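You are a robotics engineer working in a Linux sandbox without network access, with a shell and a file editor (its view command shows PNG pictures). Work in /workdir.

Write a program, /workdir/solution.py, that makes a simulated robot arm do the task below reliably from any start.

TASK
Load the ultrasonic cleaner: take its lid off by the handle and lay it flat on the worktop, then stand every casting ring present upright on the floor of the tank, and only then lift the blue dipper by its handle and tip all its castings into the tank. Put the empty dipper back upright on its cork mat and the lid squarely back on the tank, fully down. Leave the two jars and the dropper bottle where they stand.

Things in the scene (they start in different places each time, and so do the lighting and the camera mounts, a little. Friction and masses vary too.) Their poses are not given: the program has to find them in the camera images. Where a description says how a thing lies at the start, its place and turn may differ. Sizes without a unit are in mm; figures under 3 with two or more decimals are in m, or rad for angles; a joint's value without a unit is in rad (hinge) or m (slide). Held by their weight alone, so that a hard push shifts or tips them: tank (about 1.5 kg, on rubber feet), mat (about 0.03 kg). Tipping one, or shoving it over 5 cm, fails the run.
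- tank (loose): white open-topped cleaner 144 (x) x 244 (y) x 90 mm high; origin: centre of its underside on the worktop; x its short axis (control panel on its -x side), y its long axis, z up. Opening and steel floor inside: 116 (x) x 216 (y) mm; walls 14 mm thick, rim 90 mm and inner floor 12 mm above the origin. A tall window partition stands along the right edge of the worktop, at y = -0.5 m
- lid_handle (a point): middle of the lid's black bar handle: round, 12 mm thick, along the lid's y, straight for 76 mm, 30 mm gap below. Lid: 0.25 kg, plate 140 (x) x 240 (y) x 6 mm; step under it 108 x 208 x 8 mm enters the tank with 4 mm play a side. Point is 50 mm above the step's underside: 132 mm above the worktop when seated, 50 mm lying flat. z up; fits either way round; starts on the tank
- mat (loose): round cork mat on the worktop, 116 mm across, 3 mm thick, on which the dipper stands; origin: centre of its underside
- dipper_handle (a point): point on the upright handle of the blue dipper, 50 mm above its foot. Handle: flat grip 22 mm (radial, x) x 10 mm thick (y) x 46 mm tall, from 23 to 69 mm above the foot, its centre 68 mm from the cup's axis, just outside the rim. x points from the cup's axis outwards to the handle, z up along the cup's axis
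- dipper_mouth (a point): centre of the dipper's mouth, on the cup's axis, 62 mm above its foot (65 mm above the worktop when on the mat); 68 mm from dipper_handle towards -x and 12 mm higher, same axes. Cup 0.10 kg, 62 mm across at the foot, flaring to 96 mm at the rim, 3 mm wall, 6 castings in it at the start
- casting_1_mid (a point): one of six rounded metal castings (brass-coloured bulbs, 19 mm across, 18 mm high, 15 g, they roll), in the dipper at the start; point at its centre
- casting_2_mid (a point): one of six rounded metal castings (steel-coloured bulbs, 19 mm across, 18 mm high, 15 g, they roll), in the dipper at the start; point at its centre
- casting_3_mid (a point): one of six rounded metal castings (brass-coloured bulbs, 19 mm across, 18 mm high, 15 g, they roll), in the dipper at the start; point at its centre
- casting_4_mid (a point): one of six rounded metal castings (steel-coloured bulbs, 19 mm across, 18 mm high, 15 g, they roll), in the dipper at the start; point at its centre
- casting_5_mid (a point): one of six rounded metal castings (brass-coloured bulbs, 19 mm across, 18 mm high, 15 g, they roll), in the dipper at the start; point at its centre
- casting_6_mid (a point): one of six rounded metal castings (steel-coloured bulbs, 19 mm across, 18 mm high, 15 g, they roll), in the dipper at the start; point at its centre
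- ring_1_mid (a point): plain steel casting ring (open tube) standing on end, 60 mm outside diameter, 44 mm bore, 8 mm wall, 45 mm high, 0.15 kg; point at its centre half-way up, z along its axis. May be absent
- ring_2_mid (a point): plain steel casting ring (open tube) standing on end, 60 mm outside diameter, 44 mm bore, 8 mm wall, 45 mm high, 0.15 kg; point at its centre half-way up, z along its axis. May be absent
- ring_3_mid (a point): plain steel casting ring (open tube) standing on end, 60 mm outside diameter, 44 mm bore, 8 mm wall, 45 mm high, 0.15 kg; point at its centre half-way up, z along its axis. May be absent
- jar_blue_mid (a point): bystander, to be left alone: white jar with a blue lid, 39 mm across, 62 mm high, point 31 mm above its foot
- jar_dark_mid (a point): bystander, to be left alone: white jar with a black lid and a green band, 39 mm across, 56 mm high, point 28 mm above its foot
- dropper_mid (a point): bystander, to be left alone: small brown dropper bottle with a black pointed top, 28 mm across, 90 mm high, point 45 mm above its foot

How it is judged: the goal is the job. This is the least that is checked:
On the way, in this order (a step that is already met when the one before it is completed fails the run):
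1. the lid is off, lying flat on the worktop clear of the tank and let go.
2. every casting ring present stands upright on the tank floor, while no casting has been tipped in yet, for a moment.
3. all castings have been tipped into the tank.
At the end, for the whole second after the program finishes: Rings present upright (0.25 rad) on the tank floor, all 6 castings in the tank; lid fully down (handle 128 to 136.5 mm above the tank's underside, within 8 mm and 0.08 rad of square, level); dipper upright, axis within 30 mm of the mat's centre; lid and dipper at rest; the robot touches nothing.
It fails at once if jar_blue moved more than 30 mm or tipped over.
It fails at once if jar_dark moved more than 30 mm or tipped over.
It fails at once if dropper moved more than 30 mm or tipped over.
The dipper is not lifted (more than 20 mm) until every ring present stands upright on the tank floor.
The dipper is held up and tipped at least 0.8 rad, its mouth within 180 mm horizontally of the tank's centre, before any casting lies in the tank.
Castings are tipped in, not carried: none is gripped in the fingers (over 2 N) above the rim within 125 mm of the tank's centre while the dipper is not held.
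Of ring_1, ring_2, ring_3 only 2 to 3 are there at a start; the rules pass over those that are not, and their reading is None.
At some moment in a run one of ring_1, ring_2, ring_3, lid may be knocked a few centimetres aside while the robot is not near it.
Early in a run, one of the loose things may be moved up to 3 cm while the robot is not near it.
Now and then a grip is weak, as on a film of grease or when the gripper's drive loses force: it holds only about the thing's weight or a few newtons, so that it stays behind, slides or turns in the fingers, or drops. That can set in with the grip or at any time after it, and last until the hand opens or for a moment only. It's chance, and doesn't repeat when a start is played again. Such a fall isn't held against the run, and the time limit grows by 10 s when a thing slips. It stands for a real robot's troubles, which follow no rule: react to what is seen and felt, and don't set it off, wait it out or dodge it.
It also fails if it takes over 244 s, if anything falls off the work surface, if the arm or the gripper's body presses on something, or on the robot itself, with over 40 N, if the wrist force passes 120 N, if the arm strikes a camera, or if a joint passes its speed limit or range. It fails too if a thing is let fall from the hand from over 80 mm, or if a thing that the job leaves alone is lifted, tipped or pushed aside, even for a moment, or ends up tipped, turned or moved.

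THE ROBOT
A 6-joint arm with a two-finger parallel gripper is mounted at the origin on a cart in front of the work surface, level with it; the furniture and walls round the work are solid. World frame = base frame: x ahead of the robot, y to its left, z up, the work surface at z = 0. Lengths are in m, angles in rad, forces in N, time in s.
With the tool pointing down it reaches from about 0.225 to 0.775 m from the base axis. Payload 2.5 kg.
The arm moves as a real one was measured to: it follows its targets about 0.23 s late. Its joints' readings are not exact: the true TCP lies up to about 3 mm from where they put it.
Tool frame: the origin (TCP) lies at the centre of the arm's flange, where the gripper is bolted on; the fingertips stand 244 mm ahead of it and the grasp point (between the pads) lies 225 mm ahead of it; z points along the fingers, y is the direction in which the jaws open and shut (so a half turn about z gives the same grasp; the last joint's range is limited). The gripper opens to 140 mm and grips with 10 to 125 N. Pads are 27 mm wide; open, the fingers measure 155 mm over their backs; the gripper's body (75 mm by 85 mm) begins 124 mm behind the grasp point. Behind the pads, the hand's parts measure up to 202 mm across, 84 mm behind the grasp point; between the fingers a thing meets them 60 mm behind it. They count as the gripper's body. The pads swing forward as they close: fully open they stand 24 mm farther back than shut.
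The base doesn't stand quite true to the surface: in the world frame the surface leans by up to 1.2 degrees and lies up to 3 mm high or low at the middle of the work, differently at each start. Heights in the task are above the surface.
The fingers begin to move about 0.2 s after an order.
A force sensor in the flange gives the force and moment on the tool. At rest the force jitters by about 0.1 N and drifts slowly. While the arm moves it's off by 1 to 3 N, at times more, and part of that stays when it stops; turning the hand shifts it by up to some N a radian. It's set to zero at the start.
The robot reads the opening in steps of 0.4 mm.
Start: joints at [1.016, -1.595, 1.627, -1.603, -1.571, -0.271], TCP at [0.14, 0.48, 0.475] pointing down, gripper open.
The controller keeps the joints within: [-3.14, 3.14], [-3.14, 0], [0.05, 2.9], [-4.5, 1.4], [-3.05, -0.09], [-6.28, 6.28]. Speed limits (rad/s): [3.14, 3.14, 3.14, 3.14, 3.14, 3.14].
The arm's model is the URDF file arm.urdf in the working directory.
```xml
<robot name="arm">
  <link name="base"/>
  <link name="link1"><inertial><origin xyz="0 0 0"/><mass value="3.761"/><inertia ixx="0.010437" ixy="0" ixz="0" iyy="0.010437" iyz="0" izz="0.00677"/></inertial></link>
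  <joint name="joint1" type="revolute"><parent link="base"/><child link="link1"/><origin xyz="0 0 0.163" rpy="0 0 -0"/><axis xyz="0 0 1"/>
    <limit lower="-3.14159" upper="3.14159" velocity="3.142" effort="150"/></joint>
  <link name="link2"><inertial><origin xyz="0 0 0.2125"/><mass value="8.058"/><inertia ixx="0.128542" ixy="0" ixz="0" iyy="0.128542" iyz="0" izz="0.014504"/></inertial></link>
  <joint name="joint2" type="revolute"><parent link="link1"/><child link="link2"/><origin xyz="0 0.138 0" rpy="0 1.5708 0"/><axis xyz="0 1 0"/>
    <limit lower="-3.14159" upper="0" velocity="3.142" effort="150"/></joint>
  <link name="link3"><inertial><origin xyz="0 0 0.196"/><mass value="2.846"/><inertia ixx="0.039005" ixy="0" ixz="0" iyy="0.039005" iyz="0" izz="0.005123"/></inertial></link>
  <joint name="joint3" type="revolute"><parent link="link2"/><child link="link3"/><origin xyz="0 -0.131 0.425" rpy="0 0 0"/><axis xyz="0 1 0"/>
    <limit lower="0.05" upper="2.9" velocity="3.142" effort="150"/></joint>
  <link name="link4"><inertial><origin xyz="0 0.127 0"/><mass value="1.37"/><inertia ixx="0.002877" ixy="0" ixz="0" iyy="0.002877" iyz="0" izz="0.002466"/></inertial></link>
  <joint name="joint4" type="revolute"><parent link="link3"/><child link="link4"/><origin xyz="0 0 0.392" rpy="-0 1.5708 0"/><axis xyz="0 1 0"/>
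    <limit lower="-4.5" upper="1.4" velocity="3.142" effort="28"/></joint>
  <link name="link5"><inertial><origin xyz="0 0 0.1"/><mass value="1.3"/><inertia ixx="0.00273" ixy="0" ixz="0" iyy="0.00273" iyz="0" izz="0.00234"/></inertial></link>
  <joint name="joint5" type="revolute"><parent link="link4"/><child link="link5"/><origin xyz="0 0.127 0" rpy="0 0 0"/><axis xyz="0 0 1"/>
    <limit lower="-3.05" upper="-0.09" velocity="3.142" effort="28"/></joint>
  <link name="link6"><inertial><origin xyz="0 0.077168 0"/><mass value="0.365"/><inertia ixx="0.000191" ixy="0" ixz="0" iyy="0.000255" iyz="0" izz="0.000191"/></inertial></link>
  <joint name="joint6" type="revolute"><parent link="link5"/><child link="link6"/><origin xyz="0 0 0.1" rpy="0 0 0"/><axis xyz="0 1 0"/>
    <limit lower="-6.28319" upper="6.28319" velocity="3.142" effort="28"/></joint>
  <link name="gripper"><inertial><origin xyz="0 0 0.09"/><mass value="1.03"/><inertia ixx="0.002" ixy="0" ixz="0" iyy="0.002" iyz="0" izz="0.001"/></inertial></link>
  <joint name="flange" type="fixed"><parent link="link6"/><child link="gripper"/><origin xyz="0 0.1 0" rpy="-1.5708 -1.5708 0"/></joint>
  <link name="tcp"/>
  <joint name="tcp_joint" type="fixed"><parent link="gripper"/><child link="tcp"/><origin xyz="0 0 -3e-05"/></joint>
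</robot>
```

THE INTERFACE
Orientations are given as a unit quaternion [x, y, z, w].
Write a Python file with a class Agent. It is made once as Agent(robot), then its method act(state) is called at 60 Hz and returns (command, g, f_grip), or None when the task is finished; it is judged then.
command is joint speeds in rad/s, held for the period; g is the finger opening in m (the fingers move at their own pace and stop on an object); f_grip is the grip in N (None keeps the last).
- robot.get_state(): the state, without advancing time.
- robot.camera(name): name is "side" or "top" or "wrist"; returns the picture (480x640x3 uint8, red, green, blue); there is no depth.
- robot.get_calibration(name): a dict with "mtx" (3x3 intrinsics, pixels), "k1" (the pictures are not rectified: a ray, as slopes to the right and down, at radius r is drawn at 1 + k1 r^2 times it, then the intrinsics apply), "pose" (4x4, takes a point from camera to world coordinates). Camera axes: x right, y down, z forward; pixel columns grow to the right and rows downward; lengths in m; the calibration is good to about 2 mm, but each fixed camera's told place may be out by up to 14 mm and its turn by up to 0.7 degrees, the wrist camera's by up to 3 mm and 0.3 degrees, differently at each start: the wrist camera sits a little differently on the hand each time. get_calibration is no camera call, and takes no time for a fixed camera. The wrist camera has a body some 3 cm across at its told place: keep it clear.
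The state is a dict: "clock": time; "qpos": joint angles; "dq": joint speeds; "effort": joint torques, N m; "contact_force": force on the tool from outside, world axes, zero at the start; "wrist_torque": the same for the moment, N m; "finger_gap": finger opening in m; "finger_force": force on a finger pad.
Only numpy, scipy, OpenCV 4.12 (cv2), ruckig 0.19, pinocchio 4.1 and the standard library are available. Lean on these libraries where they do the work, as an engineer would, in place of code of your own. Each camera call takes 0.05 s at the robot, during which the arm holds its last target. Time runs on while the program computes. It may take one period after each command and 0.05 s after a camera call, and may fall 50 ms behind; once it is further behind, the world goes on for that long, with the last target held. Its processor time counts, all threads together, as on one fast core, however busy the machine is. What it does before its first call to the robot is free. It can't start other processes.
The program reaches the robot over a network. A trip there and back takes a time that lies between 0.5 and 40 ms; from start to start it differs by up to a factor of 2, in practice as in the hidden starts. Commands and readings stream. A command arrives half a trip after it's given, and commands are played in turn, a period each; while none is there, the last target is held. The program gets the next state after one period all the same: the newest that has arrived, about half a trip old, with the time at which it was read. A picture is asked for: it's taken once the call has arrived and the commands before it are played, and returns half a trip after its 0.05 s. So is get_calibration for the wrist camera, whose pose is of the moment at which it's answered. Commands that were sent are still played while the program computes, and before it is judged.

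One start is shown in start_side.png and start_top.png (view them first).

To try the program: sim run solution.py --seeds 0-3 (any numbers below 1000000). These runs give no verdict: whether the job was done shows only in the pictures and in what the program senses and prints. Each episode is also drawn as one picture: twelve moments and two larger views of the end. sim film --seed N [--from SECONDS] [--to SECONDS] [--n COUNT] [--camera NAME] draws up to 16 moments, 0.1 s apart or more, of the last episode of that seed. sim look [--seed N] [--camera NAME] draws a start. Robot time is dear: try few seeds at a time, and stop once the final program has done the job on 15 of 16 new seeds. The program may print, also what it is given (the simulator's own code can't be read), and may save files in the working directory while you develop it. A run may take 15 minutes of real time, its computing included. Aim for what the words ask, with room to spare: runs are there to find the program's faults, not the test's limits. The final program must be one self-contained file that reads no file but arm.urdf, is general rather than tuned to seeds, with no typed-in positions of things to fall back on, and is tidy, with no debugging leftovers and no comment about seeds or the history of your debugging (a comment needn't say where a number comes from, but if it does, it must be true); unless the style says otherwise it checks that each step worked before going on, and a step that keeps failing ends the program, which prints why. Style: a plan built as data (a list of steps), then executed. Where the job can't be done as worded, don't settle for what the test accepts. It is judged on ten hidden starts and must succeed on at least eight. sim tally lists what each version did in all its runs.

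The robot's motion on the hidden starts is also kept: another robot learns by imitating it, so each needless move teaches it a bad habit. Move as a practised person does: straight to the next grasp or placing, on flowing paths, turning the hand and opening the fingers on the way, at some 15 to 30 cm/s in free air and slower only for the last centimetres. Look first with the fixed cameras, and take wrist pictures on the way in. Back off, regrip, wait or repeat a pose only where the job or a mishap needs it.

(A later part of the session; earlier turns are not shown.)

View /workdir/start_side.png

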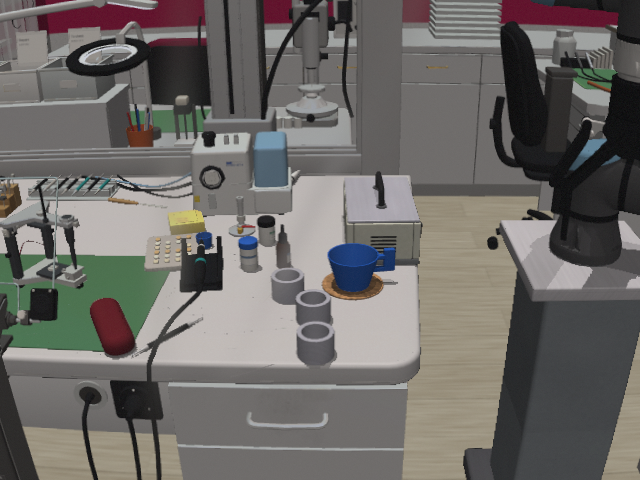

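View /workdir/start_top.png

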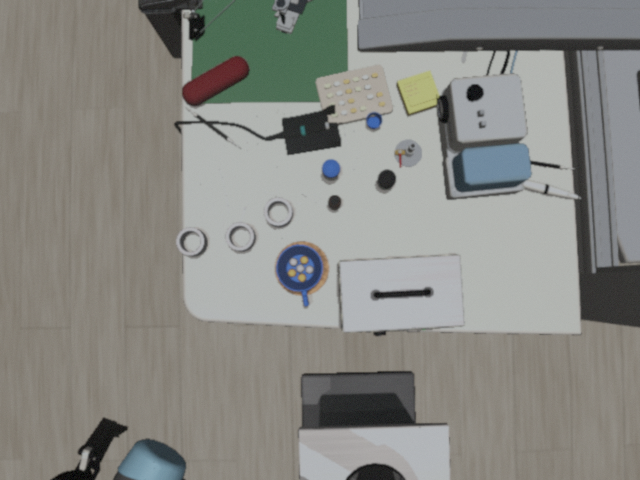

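```bash
cd /workdir; cat > solution.py <<'E'
"""Load the ultrasonic cleaner.

The top camera gives a first map of the worktop, from which the plan (a list of
steps) is built.  On the way to each grasp or placing, an edge model of the thing
is fitted to a wrist picture.  Things are set down by touch, and each step checks
its result and is tried again if it failed.

Lengths are in m and angles in rad.  A hand pose is (x, y, z, yaw, pitch): yaw is
the heading of the hand's camera side, and pitch leans the fingers towards it.
"""
import os
from collections import namedtuple
from itertools import product

import cv2
import numpy as np
import pinocchio as pin
import ruckig

cv2.setNumThreads(1)

# ---- The robot
DT = 1 / 60
GRASP_POINT = np.array([0.0, 0.0, 0.225])
SERVO_LEAD = 0.11       # s by which the targets lead the path, to cancel part of the arm's lag
SETTLE_TIME = 0.15      # s by which the arm still trails the path
CAMERA_TIME = 0.05
MAX_JOINT_SPEED = 2.8
AIR_SPEED, LIFT_SPEED, TOUCH_SPEED = 0.28, 0.24, 0.02
YAW_SPEED, TILT_SPEED = 1.3, 0.85
TOUCH_FORCE, BUMP_FORCE = 4.0, 18.0
ATTEMPTS = 4

# ---- The workplace: the worktop's outline, and the part of it that is clear of built-in equipment
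WORKTOP = [(0.335, -0.445), (0.358, 0.0), (0.385, 0.35), (0.43, 0.395), (0.9, 0.395), (0.9, -0.445)]
CLEAR_AREA = [(0.2, -0.49), (0.2, 0.6), (0.76, 0.6), (0.76, 0.2), (0.725, 0.18), (0.725, -0.03),
              (0.685, -0.05), (0.685, -0.14), (0.625, -0.15), (0.625, -0.31), (0.6, -0.4), (0.6, -0.49)]
EQUIPMENT_HEIGHT = 0.16

# ---- The things
TANK_HALF, TANK_INNER, TANK_RIM, TANK_FLOOR = (0.072, 0.122), (0.058, 0.108), 0.090, 0.012
LID_HALF, LID_STEP, LID_TOP, LID_BAR, LID_SEAT = (0.070, 0.120), (0.054, 0.104), 0.014, 0.050, 0.082
RING_RADIUS, RING_BORE, RING_HEIGHT = 0.030, 0.022, 0.045
CUP_RADIUS, CUP_HEIGHT = 0.048, 0.062
MAT_RADIUS, MAT_HEIGHT = 0.058, 0.003
BOTTLE_RADIUS, TALLEST = 0.020, 0.090

# ---- How they are handled
Grip = namedtuple("Grip", "opening width force")
LID_GRIP = Grip(0.055, 0.012, 60.0)
RING_GRIP = Grip(0.086, 0.060, 45.0)
DIPPER_GRIP = Grip(0.045, 0.010, 90.0)
RING_GRASP_HEIGHT = 0.041
RING_RELEASE_GAP = 0.070
DIPPER_GRASP = np.array([-0.070, 0.0, 0.050])
DIPPER_LEAN = np.radians(20)
CUP_MIDDLE = np.array([0.0, 0.0, 0.042])    # turning about this point keeps the cup's lowest part level
CUP_CARRY_HEIGHT = 0.160
POUR_HEADING = np.radians(65)               # away from the partition and from the wrist's singularity
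POUR_TILTS = np.radians([112, 125, 132])

Step = namedtuple("Step", "title action args")
Sighting = namedtuple("Sighting", "pose support")


class Mishap(Exception):
    """A step did not go as it should."""


# ======================================================================== geometry

def frame(position, yaw=0.0):
    pose = np.eye(4)
    pose[:3, :3] = pin.rpy.rpyToMatrix(0.0, 0.0, float(yaw))
    pose[:3, 3] = position
    return pose


def nudged(pose, delta):
    """The pose shifted by delta[:3] and turned about its origin by the rotation vector delta[3:]."""
    moved = pose.copy()
    moved[:3, :3] = pin.exp3(np.asarray(delta[3:], float)) @ pose[:3, :3]
    moved[:3, 3] += delta[:3]
    return moved


def apply(pose, points):
    return np.asarray(points) @ pose[:3, :3].T + pose[:3, 3]


def heading(pose):
    return np.arctan2(-pose[0, 1], pose[1, 1])


def lean(pose):
    return np.arccos(np.clip(pose[2, 2], -1, 1))


def nearest_turn(angle, reference, period=2 * np.pi):
    return angle + period * np.round((reference - angle) / period)


def direction(angle):
    return np.stack([np.cos(angle), np.sin(angle)], -1)


def flange_pose(hand, pivot):
    """The flange's pose when the point `pivot` of the tool frame is at the hand pose."""
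    pose = np.eye(4)
    pose[:3, :3] = pin.rpy.rpyToMatrix(np.pi, -float(hand[4]), float(hand[3]))
    pose[:3, 3] = hand[:3] - pose[:3, :3] @ pivot
    return pose


def rectangle(half):
    return np.array([(1, 1), (1, -1), (-1, -1), (-1, 1)]) * half


def rectangle_distance(points, pose, half):
    """Signed distance of points in the plane from a rectangle."""
    outside = np.abs((points - pose[:2, 3]) @ pose[:2, :2]) - half
    return np.linalg.norm(np.maximum(outside, 0), axis=-1) + np.minimum(outside.max(-1), 0)


def fingertip_reach(gap):
    """How far ahead of the flange the fingertips stand; they swing on 100 mm links."""
    return 0.144 + np.sqrt(0.1 ** 2 - (gap / 2 - 0.005) ** 2)


# ======================================================================== edge models
# A model maps the eye's place in a thing's frame to its visible edges: rows of (point, tangent).

def line(start, end, count):
    start, end = np.array(start, float), np.array(end, float)
    along = (np.arange(count)[:, None] + 0.5) / count
    tangent = (end - start) / np.linalg.norm(end - start)
    return np.hstack([start + along * (end - start), np.tile(tangent, (count, 1))])


def circle(radius, z, count, centre=(0.0, 0.0)):
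    out = direction(np.arange(count) * 2 * np.pi / count)
    return np.column_stack([centre + radius * out, np.full(count, z), -out[:, 1], out[:, 0], np.zeros(count)])


def outline(half, z, spacing, corner=0.005):
    x, y = half
    return np.vstack([line((s * x, corner - y, z), (s * x, y - corner, z), int(2 * y / spacing)) for s in (-1, 1)]
                     + [line((corner - x, s * y, z), (x - corner, s * y, z), int(2 * x / spacing)) for s in (-1, 1)])


def radius_at_height(edges, eye, z):
    """How far from the z axis the sight lines to the edge points cross the height z."""
    points = edges[:, :3]
    share = (z - points[:, 2:]) / (eye[2] - points[:, 2:])
    return np.linalg.norm((points + share * (eye - points))[:, :2], axis=1)


def ring_model(eye):
    foot, bore = circle(RING_RADIUS, 0.0, 24), circle(RING_BORE, 0.0, 24)
    return np.vstack([circle(RING_RADIUS, RING_HEIGHT, 40), circle(RING_BORE, RING_HEIGHT, 40),
                      foot[radius_at_height(foot, eye, RING_HEIGHT) > RING_RADIUS + 0.002],
                      bore[radius_at_height(bore, eye, RING_HEIGHT) < RING_BORE - 0.002]])


def lid_model(eye):
    across = np.array([eye[2] - LID_BAR, 0.0, -eye[0]])
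    across *= 0.006 / np.linalg.norm(across)
    bar = [line(s * across + (0, -0.036, LID_BAR), s * across + (0, 0.036, LID_BAR), 14) for s in (-1, 1)]
    feet = np.vstack([circle(0.011, LID_TOP + 0.002, 16, (0.0, y)) for y in (-0.052, 0.052)])
    return np.vstack([outline(LID_HALF, LID_TOP, 0.008), *bar, feet[np.abs(feet[:, 1]) > 0.051]])


def tank_model(eye):
    return np.vstack([outline(TANK_INNER, TANK_RIM, 0.008), outline(TANK_HALF, TANK_RIM, 0.010, 0.012)])


def dipper_model(eye):
    """The dipper's x axis points from the handle to the cup."""
    edges = [circle(CUP_RADIUS, CUP_HEIGHT, 48)[np.arange(48) != 24], circle(CUP_RADIUS - 0.003, CUP_HEIGHT, 32),
             line((-0.079, -0.004, 0.069), (-0.079, 0.004, 0.069), 3)]
    edges += [line((-0.078, y, 0.069), (-0.058, y, 0.069), 10) for y in (-0.005, 0.005)]
    return np.vstack(edges)


def mat_model(eye):
    return circle(MAT_RADIUS, MAT_HEIGHT, 72)


def finger_edges(gap):
    """Outline of the two pads in the tool frame, as the wrist camera sees it."""
    tip, half, edges = fingertip_reach(gap), 0.0127, []
    for side in (-1, 1):
        face, back = side * gap / 2, side * (gap / 2 + 0.0075)
        edges += [line((half - 0.002, face, tip), (0.002 - half, face, tip), 14),
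                  line((half, face + side * 0.001, tip), (half, back - side * 0.001, tip), 7),
                  line((half, back, tip - 0.003), (half, back, tip - 0.035), 10),
                  line((-half, face, tip - 0.003), (-half, face, tip - 0.035), 10)]
    return np.vstack(edges)


def hand_hulls(gap):
    """Corner points, in the tool frame, of convex parts that cover the gripper."""
    def section(half_width, y_from, y_to, z):
        return [(x, y, z) for x in (-half_width, half_width) for y in (y_from, y_to)]

    tip, face = fingertip_reach(gap), gap / 2
    pad = section(0.0135, face, face + 0.008, tip) + section(0.0135, face, face + 0.012, tip - 0.065)
    knuckle = section(0.019, face + 0.003, face + 0.036, tip - 0.064) + section(0.019, 0.008, 0.065, 0.07)
    body = section(0.038, -0.045, 0.045, 0.098) + section(0.038, -0.045, 0.045, 0.06)
    return [np.array(part) * (1, side, 1) for part in (pad, knuckle) for side in (-1, 1)] + [np.array(body)]


def cup_hull(dipper):
    return apply(dipper, np.vstack([circle(CUP_RADIUS, CUP_HEIGHT, 16), circle(0.031, 0.0, 16)])[:, :3])


# ======================================================================== vision

def edge_directions(image, faint):
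    """Edge orientation as (cos 2a, sin 2a), fading out where the relative contrast is below `faint`."""
    smooth = cv2.GaussianBlur(cv2.log(image.astype(np.float32) + 12), (3, 3), 0.8)
    du, dv = (cv2.Sobel(smooth, -1, *order, scale=1 / 8) for order in ((1, 0), (0, 1)))
    uu, vv, uv = (cv2.transform(p, np.full((1, 3), 1 / 3)) for p in (du * du, dv * dv, du * dv))
    strength = uu + vv + faint ** 2
    return cv2.merge([(uu - vv) / strength, 2 * uv / strength])


def doubled(normals):
    return np.column_stack([normals[:, 0] ** 2 - normals[:, 1] ** 2, 2 * normals[:, 0] * normals[:, 1]])


def is_blue(image):
    red, blue = image[..., 0].astype(int), image[..., 2].astype(int)
    return blue > 1.3 * red + 12


def blobs(mask):
    """The pixels (row, column) of each connected region of a mask."""
    count, labels = cv2.connectedComponents(mask.astype(np.uint8))
    pixels = np.argwhere(labels)
    owner = labels[pixels[:, 0], pixels[:, 1]]
    return [pixels[owner == label] for label in range(1, count)]


class View:
    """A picture, with the camera's lens and pose."""

    def __init__(self, image, calibration, pose, faint=0.02):
        self.image, self.pose, self.faint = image, pose, faint
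        self.matrix, self.k1 = np.asarray(calibration["mtx"]), calibration["k1"]
        self.usable = np.zeros(image.shape[:2], np.uint8)
        self.usable[4:-4, 4:-4] = 1
        self.directions = None

    def project(self, points):
        local = (points - self.pose[:3, 3]) @ self.pose[:3, :3]
        slope = np.clip(local[..., :2] / np.maximum(local[..., 2:], 0.01), -1.5, 1.5)
        slope = slope * (1 + self.k1 * (slope[..., :1] ** 2 + slope[..., 1:] ** 2))
        return slope * self.matrix.diagonal()[:2] + self.matrix[:2, 2]

    def hide(self, points):
        """Ignore the part of the picture covered by the convex hull of the points."""
        hull = cv2.convexHull(np.rint(self.project(points)).astype(np.int32))
        cv2.fillConvexPoly(self.usable, hull, 0)
        cv2.polylines(self.usable, [hull], True, 0, 7)

    @staticmethod
    def sample(layer, pixels, interpolation=cv2.INTER_LINEAR):
        return cv2.remap(layer, pixels.astype(np.float32), None, interpolation)

    def sees(self, points):
        return self.sample(self.usable, self.project(points)[None], cv2.INTER_NEAREST)[0] > 0

    def edges(self, model, pose):
        """The model's edge points in the thing's frame, and their normals in the picture."""
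        edges = model(apply(np.linalg.inv(pose), self.pose[:3, 3]))
        points = edges[:, :3]
        along = self.project(apply(pose, points + 1e-3 * edges[:, 3:])) - self.project(apply(pose, points))
        along /= np.linalg.norm(along, axis=1, keepdims=True) + 1e-9
        return points, along[:, ::-1] * (1, -1)

    def search(self, model, poses, reach, step=0.003, keep=2):
        """The best matching of the poses, each shifted horizontally by up to `reach`."""
        if self.directions is None:
            self.directions = cv2.GaussianBlur(edge_directions(self.image, self.faint), (7, 7), 1.5)
        directions = cv2.bitwise_and(self.directions, self.directions, mask=self.usable)
        ticks = np.arange(-reach, reach + step / 2, step)
        shifts = np.stack(np.meshgrid(ticks, ticks, [0.0]), -1).reshape(-1, 3)
        found = []
        for pose in poses:
            points, normals = self.edges(model, pose)
            points = apply(pose, points[::2])
            pixels = self.project(points)
            slide = np.stack([(self.project(points + d) - self.project(points - d)) / (2 * reach)
                              for d in reach * np.eye(3)[:2]]).reshape(2, -1)
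            shifted = (pixels.ravel() + shifts[:, :2] @ slide).reshape(len(shifts), -1, 2)
            scores = self.sample(directions, shifted).reshape(len(shifts), -1) @ doubled(normals[::2]).ravel()
            for _ in range(keep):
                best = scores.argmax()
                found.append((scores[best] / len(points), nudged(pose, [*shifts[best], 0, 0, 0])))
                scores[np.abs(shifts - shifts[best]).max(1) < 1.5 * step] = -np.inf
        return [pose for _, pose in sorted(found, key=lambda item: -item[0])[:keep]]

    def edge_offsets(self, pixels, normals, reach):
        """Distance along each normal to the likeliest edge, and how clear that edge is (0 to 1)."""
        steps = np.arange(-reach - 1, reach + 1.1, 0.5)
        strip = pixels[:, None] + steps[:, None] * normals[:, None]
        aside = (normals[:, ::-1] * (1, -1))[:, None]
        profile = sum(self.sample(self.image, strip + k * aside).astype(np.float32) for k in (-1, 0, 1)) / 3
        slope = np.linalg.norm(profile[:, 2:] - profile[:, :-2], axis=2)
        left, middle, right = slope[:, :-2], slope[:, 1:-1], slope[:, 2:]
        contrast = middle / (profile[:, 2:-2].mean(2) + 12)
        clarity = contrast ** 2 / (contrast ** 2 + (3 * self.faint) ** 2) * ((middle >= left) & (middle > right))
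        pick = np.arange(len(pixels)), (clarity * np.exp(-0.5 * (steps[2:-2] / reach) ** 2)).argmax(1)
        bend = np.maximum(2 * middle[pick] - left[pick] - right[pick], 1e-3)
        return steps[2:-2][pick[1]] + np.clip(0.25 * (right[pick] - left[pick]) / bend, -0.5, 0.5), clarity[pick]

    def fit(self, model, pose, spread, reaches=(6, 4, 2.5)):
        """Fit the model to the picture's edges; `spread` is the doubt in the pose's six coordinates."""
        spread, moved, support = np.asarray(spread), np.zeros(6), 0.0
        for reach in reaches:
            points, normals = self.edges(model, pose)
            seen = self.sees(apply(pose, points))
            if seen.mean() < 0.25:
                return Sighting(pose, 0.0)
            points, normals = apply(pose, points[seen]), normals[seen]
            pixels = self.project(points)
            offsets, clarity = self.edge_offsets(pixels, normals, reach)
            push = np.stack([((self.project(points + d) - pixels) * normals).sum(1) for d in 1e-4 * np.eye(3)], 1) / 1e-4
            jacobian = np.hstack([push, np.cross(points - pose[:3, 3], push)])
            misses = offsets
            for scale in np.geomspace(reach, 0.8, 5):
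                weighted = jacobian.T * (clarity / (1 + (misses / scale) ** 2) ** 2)
                delta = np.linalg.solve(weighted @ jacobian + np.diag(spread ** -2.0),
                                        weighted @ offsets - moved / spread ** 2)
                misses = offsets - jacobian @ delta
            pose, moved = nudged(pose, delta), moved + delta
            support = (clarity * np.exp(-0.5 * misses ** 2)).sum() / max(seen.sum(), 0.5 * len(seen))
        return Sighting(pose, support)

    def locate(self, model, poses, reach, spread):
        fits = [self.fit(model, pose, spread) for pose in self.search(model, poses, reach)]
        return max(fits, key=lambda sighting: sighting.support)


class Grid:
    """Cells over the work area."""

    def __init__(self, cell, low=(0.28, -0.5), high=(0.76, 0.46)):
        self.cell, self.low = cell, np.array(low)
        self.xy = np.stack(np.meshgrid(*(np.arange(a, b, cell) for a, b in zip(low, high)), indexing="ij"), -1)

    def place(self, index):
        return self.low + self.cell * np.asarray(index)

    def picture(self, view, z):
        """The view redrawn as from straight above, true for things at the height z."""
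        return view.sample(view.image, view.project(np.dstack([self.xy, np.full(self.xy.shape[:2], z)])))

    def depth_inside(self, polygon):
        """Signed distance from a polygon's border, positive inside."""
        inside = np.zeros(self.xy.shape[:2], np.uint8)
        cv2.fillPoly(inside, [np.rint((polygon - self.low) / self.cell).astype(np.int32)[:, ::-1].copy()], 1)
        inner, outer = (cv2.distanceTransform(mask, cv2.DIST_L2, 5) for mask in (inside, 1 - inside))
        return self.cell * (inner - outer + 0.5 - inside)

    def least_under(self, layer, half, yaw):
        """For each cell, the layer's least value under a rectangle centred there."""
        size = int(np.hypot(*half) / self.cell) + 1
        offsets = self.cell * (np.indices((2 * size + 1,) * 2).transpose(1, 2, 0) - size)
        kernel = rectangle_distance(offsets, frame((0, 0, 0), yaw), half) < self.cell / 2
        return cv2.erode(layer.astype(np.float32), kernel.astype(np.uint8))


class Overhead:
    """Finds things roughly, anywhere on the worktop, in a view from above."""

    def __init__(self, view):
        self.view, self.grid = view, Grid(0.0015)
        self.clear = self.grid.depth_inside(CLEAR_AREA) > 0
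        self.picture = self.grid.picture(view, RING_HEIGHT)
        self.grey = np.median(self.picture[self.clear & (self.grid.depth_inside(WORKTOP) > 0)])

    def shapes(self, mask):
        """Centre, length, width and axis heading of each solid region of the mask."""
        mask = cv2.morphologyEx((mask & self.clear).astype(np.uint8), cv2.MORPH_OPEN, np.ones((4, 4)))
        for pixels in blobs(mask):
            centre, (a, b), angle = cv2.minAreaRect(pixels.astype(np.float32))
            yield (self.grid.place(centre), self.grid.cell * max(a, b), self.grid.cell * min(a, b),
                   np.radians(angle + 90 * (b > a)))

    def lid(self, heights):
        sightings = []
        for z, darkness in product(heights, (0.4, 0.55, 0.7)):
            dark = self.grid.picture(self.view, z + LID_BAR).max(2) < darkness * self.grey
            for centre, length, width, axis in self.shapes(dark):
                if 0.07 < length < 0.15 and width < 0.045:
                    guess = frame((*centre, z), nearest_turn(axis + np.pi / 2, 0, np.pi))
                    sightings.append(self.view.locate(lid_model, [guess], 0.02, [.01, .01, .003, .003, .003, .1]))
        if not sightings:
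            raise Mishap("the lid is not to be seen")
        return max(sightings, key=lambda sighting: sighting.support).pose

    def dipper(self):
        z = MAT_HEIGHT + CUP_HEIGHT
        regions = blobs(is_blue(self.grid.picture(self.view, z)) & self.clear)
        if not regions:
            raise Mishap("the dipper is not to be seen")
        points = self.grid.place(max(regions, key=len))
        cup = self.view.locate(lambda eye: circle(CUP_RADIUS, CUP_HEIGHT, 64), [frame((*points.mean(0), MAT_HEIGHT))],
                               0.02, [.01, .01, .001, .001, .001, .001]).pose[:2, 3]
        handle = points[np.linalg.norm(points - cup, axis=1) > CUP_RADIUS + 0.014]
        if not len(handle):
            raise Mishap("the dipper's handle is not to be seen")
        return frame((*cup, MAT_HEIGHT), np.arctan2(*(cup - np.median(handle, 0))[::-1]))

    def bottles(self):
        """The jars and the dropper, by their blue or black tops."""
        picture = self.grid.picture(self.view, 0.055)
        tops = is_blue(picture) | (picture.max(2) < 0.5 * self.grey)
        return [centre for centre, length, width, _ in self.shapes(tops) if width > 0.018 and length < 0.065]

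    def rings(self):
        """Up to three rings: pairs of circles that are neither dark nor coloured."""
        directions = edge_directions(self.picture, 0.008)
        size = int(RING_RADIUS / self.grid.cell) + 2
        offsets = self.grid.cell * (np.indices((2 * size + 1,) * 2).transpose(1, 2, 0) - size)
        radius = np.linalg.norm(offsets, axis=2)
        rims = sum(np.exp(-((radius - r) / self.grid.cell) ** 2) / r for r in (RING_BORE, RING_RADIUS))
        angle = 2 * np.arctan2(offsets[..., 0], offsets[..., 1])
        score = sum(cv2.filter2D(directions[..., i], -1, wave(angle) * rims / rims.sum())
                    for i, wave in enumerate((np.cos, np.sin)))
        bright, dim = self.picture.max(2), self.picture.min(2)
        unlike_steel = ((dim < 0.7 * bright) | (bright < 0.4 * self.grey)).astype(np.float32)
        disc = radius < RING_RADIUS - 0.003
        score = (score - cv2.filter2D(unlike_steel, -1, disc / disc.sum())) * self.clear
        rings = []
        while len(rings) < 3 and score.max() > (0.42 if len(rings) == 2 else 0.3):
            centre = self.grid.place(np.unravel_index(score.argmax(), score.shape))
            score[np.linalg.norm(self.grid.xy - centre, axis=2) < 0.055] = 0
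            rings.append(frame((*centre, 0.0)))
        return rings


# ======================================================================== the scene

class Scene:
    """Where things are believed to be.  Poses have their origin in the middle of the underside."""

    def __init__(self, overhead):
        self.lid = overhead.lid([LID_SEAT])
        self.tank = nudged(self.lid, [0, 0, -LID_SEAT, 0, 0, 0])
        self.dipper = overhead.dipper()
        self.mat = frame((*self.dipper[:2, 3], 0.0))
        self.rings = dict(enumerate(overhead.rings()))      # those still on the worktop
        self.loaded = []                                    # those in the tank
        self.bottles = overhead.bottles()
        self.map_errors = []                                # wrist camera's places less the top camera's
        self.heights = []                                   # measured points of the worktop
        self.grid = Grid(0.005)
        self.on_worktop = self.grid.depth_inside(WORKTOP)
        self.off_equipment = self.grid.depth_inside(CLEAR_AREA)
        if len(self.rings) < 2:
            raise Mishap("fewer than two rings are to be seen")

    def map_error(self):
        return np.median(self.map_errors, 0) if self.map_errors else np.zeros(2)

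    def note_height(self, pose, above=0.0):
        self.heights.append(pose[:3, 3] - (0, 0, above))

    def worktop_height(self, xy):
        """Height of the plane through the measured points, which is drawn weakly towards level."""
        middle, points = self.tank[:2, 3], np.reshape(self.heights, (-1, 3))
        rows = np.vstack([np.column_stack([np.ones(len(points)), points[:, :2] - middle]), np.diag([0.3, 0.12, 0.12])])
        plane = np.linalg.lstsq(rows, np.r_[points[:, 2], 0, 0, 0], rcond=None)[0]
        return plane @ np.r_[1, xy - middle]

    def standing(self, xy, above=0.0, yaw=0.0):
        return frame((*xy, self.worktop_height(xy) + above), yaw)

    def in_tank(self, pose):
        return rectangle_distance(pose[:2, 3], self.tank, TANK_INNER) < 0

    def clearance(self, points, above=0.0, ignore=()):
        """Horizontal distance from the points to the nearest thing that is taller than `above`."""
        discs = [(centre + self.map_error(), BOTTLE_RADIUS, TALLEST) for centre in self.bottles]
        discs += [(ring[:2, 3], RING_RADIUS, RING_HEIGHT) for key, ring in self.rings.items() if key not in ignore]
        if "dipper" not in ignore:
            discs += [(self.dipper[:2, 3], MAT_RADIUS, 0.072), (apply(self.dipper, DIPPER_GRASP)[:2], 0.012, 0.072)]
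        distances = [np.linalg.norm(points - centre, axis=-1) - radius for centre, radius, top in discs if top > above]
        distances.append(rectangle_distance(points, self.tank, np.add(TANK_HALF, (0.004, 0))))
        if "lid" not in ignore and above < LID_BAR:
            distances.append(rectangle_distance(points, self.lid, (0.012, 0.065) if above > LID_TOP else LID_HALF))
        return np.min(distances, 0)

    def lid_spot(self):
        """A free place for the lid, well on the worktop and near the tank; yields between headings."""
        grid, best = self.grid, (-np.inf, None, None)
        free = np.minimum(self.clearance(grid.xy, ignore=["lid"]), self.off_equipment)
        cost = 0.02 * np.linalg.norm(grid.xy - self.tank[:2, 3], axis=2)
        for turn in np.radians(np.arange(-105, 75, 15)):
            yaw = heading(self.tank) + turn
            room = grid.least_under(free, LID_HALF, yaw)
            support = grid.least_under(self.on_worktop, LID_STEP, yaw)
            score = (np.minimum(room, 0.04) + 2 * np.minimum(room, 0.018) + 0.6 * np.minimum(support, 0.02)
                     - cost - 0.002 * abs(turn) - 1.0 * ((self.on_worktop < 0.035) | (room < 0.006)))
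            index = np.unravel_index(score.argmax(), score.shape)
            best = max(best, (score[index], grid.place(index), yaw), key=lambda item: item[0])
            yield
        if best[0] < -0.5:
            raise Mishap("there is no room for the lid on the worktop")
        return self.standing(best[1], yaw=best[2])

    def lid_passes_equipment(self, start, end):
        """Whether the lid, carried straight from one pose to the other, comes near built-in equipment."""
        turn = nearest_turn(heading(end), heading(start), np.pi) - heading(start)
        corners = np.column_stack([rectangle(LID_HALF), np.zeros(4)])
        swept = np.vstack([apply(nudged(start, [*(s * (end - start)[:3, 3]), 0, 0, s * turn]), corners)
                           for s in np.linspace(0.1, 0.8, 8)])
        area = np.float32(CLEAR_AREA)
        return min(cv2.pointPolygonTest(area, (x, y), True) for x, y, _ in swept) < 0.008

    def ring_grasp_yaw(self, key, preferred):
        """The heading nearest the preferred one at which the hand has room round the ring."""
        turns = np.radians(np.arange(-90, 91, 10))
        ahead, aside = direction(preferred + turns)[:, None], direction(preferred + turns + np.pi / 2)[:, None]
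        room = []
        for half, above in (((0.014, 0.051), 0.02), ((0.018, 0.070), 0.07)):
            points = np.vstack([rectangle(half), [(0, half[1]), (0, -half[1])]])
            points = self.rings[key][:2, 3] + points[:, :1] * ahead + points[:, 1:] * aside
            room.append(self.clearance(points, above, [key]).min(1))
        return preferred + turns[np.argmax(np.minimum(np.min(room, 0), 0.022) - 0.003 * np.abs(turns))]

    def ring_slot(self):
        """Where the next ring goes, in the tank's frame: the tank is filled from its +y end."""
        spots = np.array(list(product(np.linspace(-0.012, 0.012, 7), np.linspace(-0.074, 0.074, 75))))
        room = TANK_INNER[1] - np.abs(spots[:, 1])
        for ring in self.loaded:
            centre = apply(np.linalg.inv(self.tank), ring[:3, 3])[:2]
            room = np.minimum(room, np.linalg.norm(spots - centre, axis=1) - RING_RADIUS)
        score = np.minimum(room - RING_RADIUS, 0.009) + 0.02 * spots[:, 1] - 0.3 * np.abs(spots[:, 0])
        best = score.argmax()
        if room[best] < RING_RADIUS + 0.001:
            raise Mishap("there is no room for another ring in the tank")
        return np.array([*spots[best], TANK_FLOOR])


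# ======================================================================== motion

class Glide:
    """Some coordinates of the hand pose, led to a goal that may change on the way."""

    def __init__(self, position, acceleration, jerk):
        count = len(position)
        self.planner = ruckig.Ruckig(count, DT)
        self.now, self.next = ruckig.InputParameter(count), ruckig.OutputParameter(count)
        self.now.max_acceleration, self.now.max_jerk = acceleration, jerk
        self.now.max_velocity = [AIR_SPEED] * count
        self.now.synchronization = ruckig.Synchronization.Phase
        self.restart(position)

    @property
    def position(self):
        return np.array(self.now.current_position)

    def restart(self, position):
        """Be at rest at the position."""
        self.now.current_position = self.now.target_position = list(position)
        self.now.current_velocity = self.now.current_acceleration = self.now.target_velocity = [0.0] * len(position)
        self.time_left = 0.0

    def aim(self, goal, speeds, end_speed=0.0):
        self.now.control_interface = ruckig.ControlInterface.Position
        self.now.target_position, self.now.max_velocity = list(goal), list(speeds)
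        self.now.target_velocity = [end_speed] * len(goal)
        self.time_left = np.inf

    def brake(self):
        self.now.control_interface = ruckig.ControlInterface.Velocity
        self.now.target_velocity = [0.0] * len(self.position)
        self.time_left = np.inf

    def advance(self):
        if self.time_left > 0:
            self.planner.update(self.now, self.next)
            self.next.pass_to_input(self.now)
            self.time_left = max(self.next.trajectory.duration - self.next.time, 0.0)


class Arm:
    """Turns hand paths into joint speeds.  Height is led apart from the rest, so that moves blend."""

    def __init__(self):
        self.model = pin.buildModelFromUrdf(
            "arm.urdf" if os.path.exists("arm.urdf") else os.path.join(os.path.dirname(__file__), "arm.urdf"))
        self.data, self.tool = self.model.createData(), self.model.getFrameId("tcp")

    def start(self, joints):
        self.joints, self.target, self.pivot = np.array(joints), np.array(joints), GRASP_POINT
        flange = self.flange(joints)
        x, y, z = apply(flange, self.pivot)
        self.swing = Glide([x, y, np.arctan2(flange[1, 0], flange[0, 0]), 0.0], [0.8, 0.8, 3.5, 2.0], [6, 6, 25, 14])
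        self.lift = Glide([z], [1.0], [8.0])

    def flange(self, joints):
        pin.framesForwardKinematics(self.model, self.data, np.asarray(joints))
        return self.data.oMf[self.tool].homogeneous

    @property
    def hand(self):
        return np.insert(self.swing.position, 2, self.lift.position)

    def set_pivot(self, pivot):
        """Lead another point of the tool frame from now on.  The hand must be at rest."""
        x, y, z = apply(flange_pose(self.hand, self.pivot), pivot)
        self.swing.restart([x, y, *self.hand[3:]])
        self.lift.restart([z])
        self.pivot = pivot

    def swing_to(self, xy, yaw, pitch=0.0):
        way = np.abs(xy - self.hand[:2]) + 1e-9
        speed = AIR_SPEED * way.max() / np.linalg.norm(way)
        self.swing.aim([*xy, yaw, pitch], [speed, speed, YAW_SPEED, TILT_SPEED])

    def lift_to(self, z, speed=LIFT_SPEED, end_speed=0.0):
        self.lift.aim([z], [speed], end_speed)

    def joint_speeds(self):
        self.swing.advance()
        self.lift.advance()
        goal, joints = pin.SE3(flange_pose(self.hand, self.pivot)), self.joints
        for _ in range(3):
            error = pin.log6(pin.SE3(self.flange(joints)).actInv(goal)).vector
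            jacobian = pin.computeFrameJacobian(self.model, self.data, joints, self.tool)
            joints = joints + np.linalg.solve(jacobian.T @ jacobian + 1e-5 * np.eye(6), jacobian.T @ error)
        joints = np.clip(joints, self.model.lowerPositionLimit + 0.03, self.model.upperPositionLimit - 0.03)
        speeds = (joints + SERVO_LEAD * (joints - self.joints) / DT - self.target) / DT
        speeds /= max(1.0, np.abs(speeds).max() / MAX_JOINT_SPEED)
        self.joints, self.target = joints, self.target + speeds * DT
        return speeds


# ======================================================================== the job

class Agent:
    """Steps and their parts are generators, which yield once per control period."""

    def __init__(self, robot):
        self.robot, self.arm = robot, Arm()
        self.state = robot.get_state()
        self.arm.start(self.state["qpos"])
        self.home = self.arm.hand
        self.opening, self.force = self.state["finger_gap"], RING_GRIP.force
        self.held = None                # the Grip of the thing in the hand
        self.resting_force = np.array(self.state["contact_force"])
        self.job = self.execute()

    def act(self, state):
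        self.state = state
        try:
            next(self.job)
        except StopIteration:
            return None
        return self.arm.joint_speeds(), self.opening, self.force

    # ---- the plan

    def make_plan(self):
        scene = self.scene
        rings = sorted(scene.rings, key=lambda key: np.linalg.norm(scene.rings[key][:2, 3] - scene.tank[:2, 3]))
        return [Step("lay the lid on the worktop", self.open_tank, ()),
                *(Step(f"stand ring {n} in the tank", self.load_ring, (key,)) for n, key in enumerate(rings, 1)),
                Step("tip the castings in and put the dipper back", self.empty_dipper, ()),
                Step("put the lid on the tank", self.close_tank, ())]

    def execute(self):
        if not (yield from self.attempt(Step("survey the worktop", self.survey, ()))):
            return
        for step in self.make_plan():
            if not (yield from self.attempt(step)):
                return
        yield from self.come_to_rest()
        print("Done.")

    def attempt(self, step):
        for self.tries in range(ATTEMPTS):
            try:
                yield from step.action(*step.args)
                return True
            except Mishap as mishap:
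                print(f"{self.state['clock']:.1f} s, {step.title}: {mishap}")
                yield from self.recover()
        print(f"Stopped: could not {step.title} in {ATTEMPTS} attempts.")
        return False

    # ---- steps

    def survey(self):
        self.lens = self.robot.get_calibration("wrist")
        told = np.linalg.inv(self.flange()) @ np.asarray(self.lens["pose"])
        self.mount = self.calibrate_mount(told)
        self.scene = Scene(self.overhead())
        self.glanced = False
        yield

    def open_tank(self):
        scene = self.scene
        if not self.held:
            yield from self.pick_lid()
        spot = yield from scene.lid_spot()
        yield from self.place_lid(spot, 0.012)
        yield from self.check_lid(spot)
        if lean(scene.lid) > 0.06 or abs(scene.lid[2, 3] - spot[2, 3]) > 0.012:
            raise Mishap("the lid does not lie flat")
        scene.note_height(scene.lid)

    def load_ring(self, key):
        if not self.held:
            yield from self.pick_ring(key)
        yield from self.place_ring(key)

    def empty_dipper(self):
        if not self.held:
            yield from self.pick_dipper()
        yield from self.pour()
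        yield from self.place_dipper()

    def close_tank(self):
        scene = self.scene
        if not self.held:
            yield from self.pick_lid()
        seat = nudged(scene.tank, [0, 0, LID_SEAT, 0, 0, 0])
        yield from self.place_lid(seat, 0.012)
        yield from self.check_lid(seat)
        error = np.linalg.inv(seat) @ scene.lid
        if error[2, 3] > 0.004 or lean(error) > 0.04 or np.abs(error[:2, 3]).max() > 0.007:
            raise Mishap("the lid is not fully down")

    # ---- the lid

    def pick_lid(self):
        scene, arm = self.scene, self.arm
        self.opening = LID_GRIP.opening

        def grasp():
            return apply(scene.lid, (0, 0, LID_BAR)), nearest_turn(heading(scene.lid) + np.pi / 2, 1.0, np.pi)

        bar, yaw = grasp()
        yield from self.set_out(bar[:2], yaw, max(bar[2] + 0.06, 0.14))
        if not self.glanced:
            yield from self.glance_at_things()
        yield from self.until_within(0.05)
        view = self.look()
        guesses = [nudged(scene.lid, [0, 0, 0, 0, 0, turn]) for turn in np.linspace(-0.24, 0.24, 9)]
        lid = self.sight("lid", view.locate(lid_model, guesses, 0.05, [.01, .01, .006, .015, .015, .1]))
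        on_tank = lid[2, 3] > LID_SEAT / 2
        if on_tank and not scene.loaded and not self.tries:
            scene.map_errors.append(lid[:2, 3] - scene.lid[:2, 3])
            scene.tank = nudged(lid, [0, 0, -LID_SEAT, 0, 0, 0])
            scene.note_height(scene.tank)
        scene.lid = lid
        bar, yaw = grasp()
        arm.swing_to(bar[:2], yaw)
        yield from self.until(lambda: arm.swing.time_left < 0.3)
        arm.lift_to(bar[2])
        yield from self.until(lambda: arm.swing.time_left == 0)
        scene.lid = self.sight("lid", self.look().fit(lid_model, lid, [.003, .003, .003, .01, .01, .02]))
        bar, yaw = grasp()
        arm.swing_to(bar[:2], yaw)
        yield from self.take(LID_GRIP, scene.lid)
        arm.lift_to(self.pivot_height(TALLEST + 0.025 + scene.tank[2, 3]))

    def place_lid(self, goal, margin):
        scene, arm = self.scene, self.arm
        start = self.carried()
        goal = frame(goal[:3, 3], nearest_turn(heading(goal), heading(start), np.pi))
        top = EQUIPMENT_HEIGHT if scene.lid_passes_equipment(start, goal) else TALLEST
        yield from self.set_out(*self.hand_over(goal), self.pivot_height(scene.tank[2, 3] + top + 0.025), 0.015)
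        yield from self.until_within(0.04)
        self.check_load(self.look(), lid_model, "lid", [.004, .004, .004, .05, .05, .02])
        arm.swing_to(*self.hand_over(goal))
        yield from self.until(lambda: arm.swing.time_left < 0.15)
        yield from self.set_down(goal[2, 3], margin)
        scene.lid = self.carried()
        yield from self.let_go(LID_GRIP.opening)

    def check_lid(self, expected):
        yield from self.withdraw(max(expected[2, 3] + LID_BAR + 0.07, 0.14), 0.05)
        self.scene.lid = self.sight("lid", self.look().locate(
            lid_model, [self.scene.lid], 0.009, [.005, .005, .006, .04, .04, .03]))

    def glance_at_things(self):
        """Look at the rings and the dipper in passing; this also shows the top camera's error."""
        scene, self.glanced = self.scene, True
        middle = np.mean([pose[:2, 3] for pose in (scene.dipper, *scene.rings.values())], 0)
        yield from self.until(lambda: self.arm.hand[1] < middle[1] - 0.2 or self.way_left() < 0.16)
        view, unseen = self.look(), []
        for pose, model, above in [(scene.dipper, dipper_model, MAT_HEIGHT),
                                   *((ring, ring_model, 0.0) for ring in scene.rings.values())]:
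            found = view.locate(model, [pose], 0.039, [.01, .01, .004, .002, .002, .1])
            if found.support > 0.55:
                scene.map_errors.append(found.pose[:2, 3] - pose[:2, 3])
                pose[:] = found.pose
                scene.note_height(pose, above)
            else:
                unseen.append(pose)
            yield from self.pause(2 * DT)
        for pose in unseen:
            pose[:2, 3] += scene.map_error()

    # ---- the rings

    def pick_ring(self, key):
        scene, arm = self.scene, self.arm
        self.opening = RING_GRIP.opening
        along_tank = heading(scene.tank) + np.pi / 2
        yaw = scene.ring_grasp_yaw(key, along_tank)
        guess = scene.standing(scene.rings[key][:2, 3])
        yield from self.set_out(guess[:2, 3], yaw, guess[2, 3] + TALLEST + 0.045)
        yield from self.until_within(0.06)
        ring = self.sight("ring", self.look().locate(ring_model, [guess], 0.051, [.01, .01, .004, .002, .002, .001]))
        scene.rings[key] = ring
        scene.note_height(ring)
        if np.linalg.norm(ring[:2, 3] - guess[:2, 3]) > 0.008:
            yaw = scene.ring_grasp_yaw(key, yaw)
        arm.swing_to(ring[:2, 3], yaw)
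        yield from self.until(lambda: arm.swing.time_left < 0.25)
        arm.lift_to(ring[2, 3] + RING_GRASP_HEIGHT)
        yield from self.take(RING_GRIP, ring)

    def place_ring(self, key):
        scene, arm = self.scene, self.arm

        def over_slot():
            yaw = heading(scene.tank) + np.pi / 2
            slot = apply(scene.tank, scene.ring_slot())
            return self.hand_over(frame(slot, heading(self.carried()) + yaw - arm.hand[3])), slot[2]

        yield from self.set_out(*over_slot()[0], self.pivot_height(scene.tank[2, 3] + TANK_RIM + 0.025), ignore=[key])
        yield from self.until_within(0.06)
        view = self.look()
        self.check_load(view, ring_model, "ring", [.004, .002, .004, .03, .03, .001])
        view.hide(apply(self.carried(view.flange), ring_model(np.array([0, 0, 1.0]))[:, :3]))
        self.find_tank(view, 0.045)
        arm.swing_to(*over_slot()[0])
        yield from self.find_loaded(view)
        hand, floor = over_slot()
        arm.swing_to(*hand)
        yield from self.until(lambda: arm.swing.time_left < 0.2)
        yield from self.set_down(floor, 0.007)
        placed = self.carried()
        scene.rings[key] = placed
        yield from self.let_go(RING_RELEASE_GAP)
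        yield from self.withdraw(scene.tank[2, 3] + TANK_RIM + 0.045, 0.02)
        view = self.look()
        self.find_tank(view, 0.006)
        ring = self.sight("ring", view.locate(ring_model, [placed], 0.012, [.01, .01, .004, .02, .02, .001]))
        if abs(ring[2, 3] - scene.tank[2, 3] - TANK_FLOOR) > 0.008:
            raise Mishap("the ring is not on the tank's floor")
        del scene.rings[key]
        scene.loaded.append(ring)

    def find_tank(self, view, reach):
        scene = self.scene
        turns = np.linspace(-0.15, 0.15, 7) if reach > 0.02 else [0.0]
        guesses = [nudged(scene.tank, [0, 0, 0, 0, 0, turn]) for turn in turns]
        tank = self.sight("tank", view.locate(tank_model, guesses, reach, [.01, .01, .001, .002, .002, .1]))
        scene.loaded = [tank @ np.linalg.inv(scene.tank) @ ring for ring in scene.loaded]
        scene.tank = tank

    def find_loaded(self, view):
        """Update the places of the rings in the tank, in case one has been knocked."""
        for ring in self.scene.loaded:
            yield from self.pause(DT)
            found = view.locate(ring_model, [ring], 0.036, [.01, .01, .001, .002, .002, .001])
            if found.support > 0.55 and self.scene.in_tank(found.pose):
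                ring[:] = found.pose

    # ---- the dipper

    def pick_dipper(self):
        scene, arm = self.scene, self.arm
        self.opening = DIPPER_GRIP.opening
        guess = scene.standing(scene.dipper[:2, 3], MAT_HEIGHT, heading(scene.dipper))
        yield from self.set_out(apply(guess, DIPPER_GRASP)[:2], heading(guess), guess[2, 3] + TALLEST + 0.045,
                                pitch=DIPPER_LEAN)
        yield from self.until(lambda: arm.swing.time_left < 0.35)
        view = self.look()
        guesses = [nudged(guess, [0, 0, 0, 0, 0, turn]) for turn in np.linspace(-0.3, 0.3, 11)]
        dipper = self.sight("dipper", view.locate(dipper_model, guesses, 0.045, [.01, .01, .004, .005, .005, .1]))
        handle = apply(dipper, DIPPER_GRASP)
        arm.swing_to(handle[:2], heading(dipper), DIPPER_LEAN)
        yield from self.pause(2 * DT)
        view.hide(cup_hull(dipper))
        mat = view.locate(mat_model, [frame(dipper[:3, 3] - (0, 0, MAT_HEIGHT))], 0.036, [.01, .01] + [.001] * 4)
        scene.mat = mat.pose if mat.support > 0.4 else scene.standing(dipper[:2, 3])
        yield from self.until(lambda: arm.swing.time_left < 0.15)
        arm.lift_to(handle[2])
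        yield from self.until(lambda: arm.lift.time_left < 0.42)
        scene.dipper = self.sight("dipper", self.look().fit(dipper_model, dipper, [.003, .003, .003, .005, .005, .05]))
        handle = apply(scene.dipper, DIPPER_GRASP)
        arm.swing_to(handle[:2], heading(scene.dipper), DIPPER_LEAN)
        arm.lift_to(handle[2])
        yield from self.take(DIPPER_GRIP, scene.dipper)
        arm.set_pivot(apply(self.in_hand, CUP_MIDDLE))

    def pour(self):
        scene, arm = self.scene, self.arm
        over_tank = apply(scene.tank, (0, -0.035, 0))[:2] - 0.04 * direction(POUR_HEADING)
        yield from self.set_out(over_tank, POUR_HEADING, scene.tank[2, 3] + CUP_CARRY_HEIGHT,
                                pitch=DIPPER_LEAN - 0.6, ignore=["dipper"])
        yield from self.until(lambda: arm.swing.time_left < 0.35)
        for tilt in POUR_TILTS:
            arm.swing_to(over_tank, POUR_HEADING, DIPPER_LEAN - tilt)
            yield from self.until(lambda: arm.swing.time_left == 0)
            yield from self.pause(0.35)
            view = self.look()
            self.check_load(view, dipper_model, "dipper", [.003, .003, .003, .05, .05, .05])
            if self.cup_is_empty(view):
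                return
        raise Mishap("castings are left in the dipper")

    def cup_is_empty(self, view):
        inside = np.vstack([circle(radius, CUP_HEIGHT, 24)[:, :3] for radius in (0.040,)])
        mouth = np.zeros_like(view.usable)
        cv2.fillConvexPoly(mouth, np.rint(view.project(apply(self.carried(view.flange), inside))).astype(np.int32), 1)
        colours = view.image[(mouth & view.usable) > 0].astype(int)
        return (colours[:, 0] > 0.75 * colours[:, 2] + 4).sum() < 60

    def place_dipper(self):
        scene, arm = self.scene, self.arm
        mat = scene.mat[:3, 3]
        yaws = np.radians(np.arange(-70, 71, 10))
        behind = mat[:2] - np.array([0.07, 0.10])[:, None, None] * direction(yaws)
        room = scene.clearance(behind, 0.02, ["dipper"]).min(0)
        yaw = yaws[np.argmax(np.minimum(room, 0.06) - 0.01 * np.abs(yaws - POUR_HEADING))]
        arm.swing_to(mat[:2], yaw, DIPPER_LEAN)
        yield from self.until(lambda: arm.swing.time_left < 0.3)
        yield from self.set_down(mat[2] + MAT_HEIGHT, 0.007)
        scene.dipper = self.carried()
        yield from self.let_go(DIPPER_GRIP.opening)
        yield from self.withdraw(mat[2] + TALLEST + 0.045, 0.035)
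        scene.dipper = self.sight("dipper", self.look().locate(
            dipper_model, [scene.dipper], 0.012, [.01, .01, .004, .05, .05, .1]))
        if lean(scene.dipper) > 0.15 or np.linalg.norm(scene.dipper[:2, 3] - mat[:2]) > 0.02:
            raise Mishap("the dipper does not stand on the middle of its mat")

    # ---- seeing

    def flange(self):
        return self.arm.flange(self.state["qpos"])

    def overhead(self):
        calibration = self.robot.get_calibration("top")
        return Overhead(View(self.robot.camera("top"), calibration, np.asarray(calibration["pose"]), 0.012))

    def calibrate_mount(self, told):
        """The wrist camera's pose on the flange, corrected by where it sees the fingers."""
        view = View(self.robot.camera("wrist"), self.lens, np.eye(4), 0.15)
        fingers = finger_edges(self.state["finger_gap"])
        fingers = np.hstack([apply(np.linalg.inv(told), fingers[:, :3]), fingers[:, 3:] @ told[:3, :3]])
        fits = [view.fit(lambda eye: fingers, frame((x, y, 0)), [0.002] * 3 + [0.003] * 3)
                for x, y in product((-0.002, 0.002), repeat=2)]
        best = max(fits, key=lambda sighting: sighting.support)
        return told @ np.linalg.inv(best.pose) if best.support > 0.5 else told

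    def look(self):
        """A wrist picture, placed by the joint readings before and after it."""
        before, image = self.state, self.robot.camera("wrist")
        after = self.state = self.robot.get_state()
        share = np.clip(1 - CAMERA_TIME / max(after["clock"] - before["clock"], DT), 0, 1)
        flange = self.arm.flange((1 - share) * np.asarray(before["qpos"]) + share * np.asarray(after["qpos"]))
        view = View(image, self.lens, flange @ self.mount)
        view.flange = flange
        for hull in hand_hulls(after["finger_gap"]):
            view.hide(apply(flange, hull))
        return view

    @staticmethod
    def sight(name, sighting):
        if sighting.support < 0.4:
            raise Mishap(f"the {name} is not where it was expected")
        return sighting.pose

    def carried(self, flange=None):
        """The pose of the thing in the hand."""
        return (self.flange() if flange is None else flange) @ self.in_hand

    def check_load(self, view, model, name, spread):
        """Measure how the thing lies in the hand."""
        found = view.fit(model, self.carried(view.flange), spread)
        self.in_hand = np.linalg.inv(view.flange) @ self.sight(name, found)

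    # ---- moving

    def until(self, done):
        """Go on until done() holds, watching for a lost load and for bumps."""
        while not done():
            yield
            if self.held and self.state["finger_gap"] < self.held.width - 0.005:
                self.held = None
                raise Mishap("it slipped from the fingers")
            force = np.asarray(self.state["contact_force"])
            if np.linalg.norm(force - self.resting_force) > BUMP_FORCE:
                raise Mishap("the hand bumped into something")
            self.resting_force += 0.03 * (force - self.resting_force)

    def pause(self, seconds):
        end = self.state["clock"] + seconds
        yield from self.until(lambda: self.state["clock"] >= end - 1e-3)

    def way_left(self):
        return np.linalg.norm(self.arm.swing.now.target_position[:2] - self.arm.hand[:2])

    def until_within(self, distance):
        yield from self.until(lambda: self.way_left() < distance and self.arm.swing.time_left < 0.6)

    def come_to_rest(self):
        while self.arm.swing.time_left > 0 or self.arm.lift.time_left > 0:
            yield
        for _ in range(round(SETTLE_TIME / DT)):
            yield

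    def pivot_height(self, underside):
        """The height of the hand at which the held thing's underside is at the given height."""
        return underside + apply(self.flange(), self.arm.pivot)[2] - self.carried()[2, 3]

    def hand_over(self, goal):
        """The place and heading of the hand that bring the held thing over the goal."""
        flange, load = self.flange(), self.carried()
        turn = nearest_turn(heading(goal) - heading(load), 0)
        offset = apply(frame((0, 0, 0), turn), apply(flange, self.arm.pivot) - load[:3, 3])
        yaw = np.arctan2(flange[0, 1], -flange[1, 1]) + turn
        return goal[:2, 3] + offset[:2], nearest_turn(yaw, self.arm.hand[3])

    def set_out(self, xy, yaw, height, early=0.02, pitch=0.0, ignore=None):
        """Rise to the travelling height, and swing off as soon as the things round about allow."""
        arm = self.arm
        arm.lift_to(height)
        if ignore is not None:
            ahead = arm.hand[:2] + 0.03 * (xy - arm.hand[:2]) / (np.linalg.norm(xy - arm.hand[:2]) + 1e-6)
            if self.scene.clearance(np.array([arm.hand[:2], ahead]), 0.02, ignore).min() > 0.09:
                early = 0.075
        yield from self.until(lambda: arm.hand[2] > height - early)
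        arm.swing_to(xy, yaw, pitch)

    def take(self, grip, pose):
        """Close the fingers as the hand arrives, and check that they hold the thing."""
        arm = self.arm
        yield from self.until(lambda: max(arm.swing.time_left, arm.lift.time_left) < 0.12)
        self.opening, self.force = 0.0, grip.force
        deadline = self.state["clock"] + 1.2
        yield from self.until(lambda: self.state["finger_force"] > 0.6 * grip.force or self.state["clock"] > deadline)
        yield from self.until(lambda: arm.swing.time_left == arm.lift.time_left == 0)
        if abs(self.state["finger_gap"] - grip.width) > 0.005:
            raise Mishap("the fingers did not close on it")
        self.held, self.in_hand = grip, np.linalg.inv(self.flange()) @ pose
        self.in_hand[1, 3] = 0.0

    def set_down(self, level, margin):
        """Lower the load to within `margin` of the level, and then slowly until it touches."""
        arm = self.arm
        pushes = []

        def touching():
            pushes.append(self.state["contact_force"][2])
            return len(pushes) > 8 and pushes[-1] - np.median(pushes[-24:-4]) > TOUCH_FORCE

        flange = flange_pose([*arm.hand[:3], *arm.swing.now.target_position[2:]], arm.pivot)
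        touchdown = level + arm.hand[2] - self.carried(flange)[2, 3]
        arm.lift_to(touchdown + margin, end_speed=-TOUCH_SPEED)
        yield from self.until(lambda: touching() or arm.lift.time_left <= DT)
        arm.lift_to(touchdown - 0.02, TOUCH_SPEED)
        yield from self.until(lambda: touching() or arm.lift.time_left == 0)
        if arm.lift.time_left == 0:
            raise Mishap("nothing was felt under it")
        arm.lift.restart([apply(self.flange(), arm.pivot)[2]])

    def let_go(self, opening):
        grip, self.held, self.opening = self.held, None, opening
        deadline = self.state["clock"] + 1.0
        yield from self.until(lambda: self.state["finger_gap"] > grip.width + 0.003 or self.state["clock"] > deadline)
        yield from self.until(lambda: self.arm.swing.time_left == 0)
        self.arm.set_pivot(GRASP_POINT)

    def withdraw(self, height, early):
        self.arm.lift_to(height)
        yield from self.until(lambda: self.arm.hand[2] > height - early)

    def recover(self):
        self.arm.swing.brake()
        self.arm.lift.brake()
        yield from self.come_to_rest()
        self.resting_force = np.array(self.state["contact_force"])
        if not self.held:
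            self.arm.set_pivot(GRASP_POINT)
E
cat > t6.py <<'E'
from util import *
import solution as S,time,sys
np.set_printoptions(precision=3,suppress=True,linewidth=200)
arm=S.Arm();out=[]
class R:
    def __init__(s,d):s.d=d
    def camera(s,n):return s.d[n][0]
    def get_calibration(s,n):return s.d[n][1]
    def get_state(s):return s.d['state']
for s in range(24):
    d=load(s);A=S.Agent(R(d));t=time.process_time();next(A.survey());t=time.process_time()-t;sc=A.scene
    told=np.linalg.inv(A.flange())@A.lens['pose']
    g=sc.lid_spot();t1=time.process_time()
    try:
        while 1: next(g)
    except StopIteration as e: spot=e.value
    t1=time.process_time()-t1
    print(s,round(t,2),round(t1,2),len(sc.rings),len(sc.bottles),sc.lid[:3,3],(A.mount-told)[:3,3]*1e3,S.pin.log3(A.mount[:3,:3]@told[:3,:3].T)*57.3,spot[:2,3],round(S.heading(spot),2),sc.lid_passes_equipment(sc.lid,spot))
    im=d['top'][0][...,::-1].copy();c=d['top'][1]
    def dr(P,col):
        for u in proj(c,P): cv2.circle(im,(int(round(u[0])),int(round(u[1]))),0,col,-1)
    e=np.array([0,0,1.])
    dr(S.apply(sc.lid,S.lid_model(e)[:,:3]),(0,0,255));dr(S.apply(spot,S.lid_model(e)[:,:3]),(255,0,255));dr(S.apply(sc.dipper,S.dipper_model(e)[:,:3]),(0,255,255))
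    for r in sc.rings.values():dr(S.apply(r,S.ring_model(e)[:,:3]),(0,0,255))
    for b in sc.bottles:dr(S.circle(.02,.055,30,b)[:,:3],(0,255,0))
    out.append(im[130:370,160:610])
cv2.imwrite('m.png',np.vstack([np.hstack(out[i:i+4]) for i in range(0,24,4)]))
E
OMP_NUM_THREADS=1 python t6.py
```

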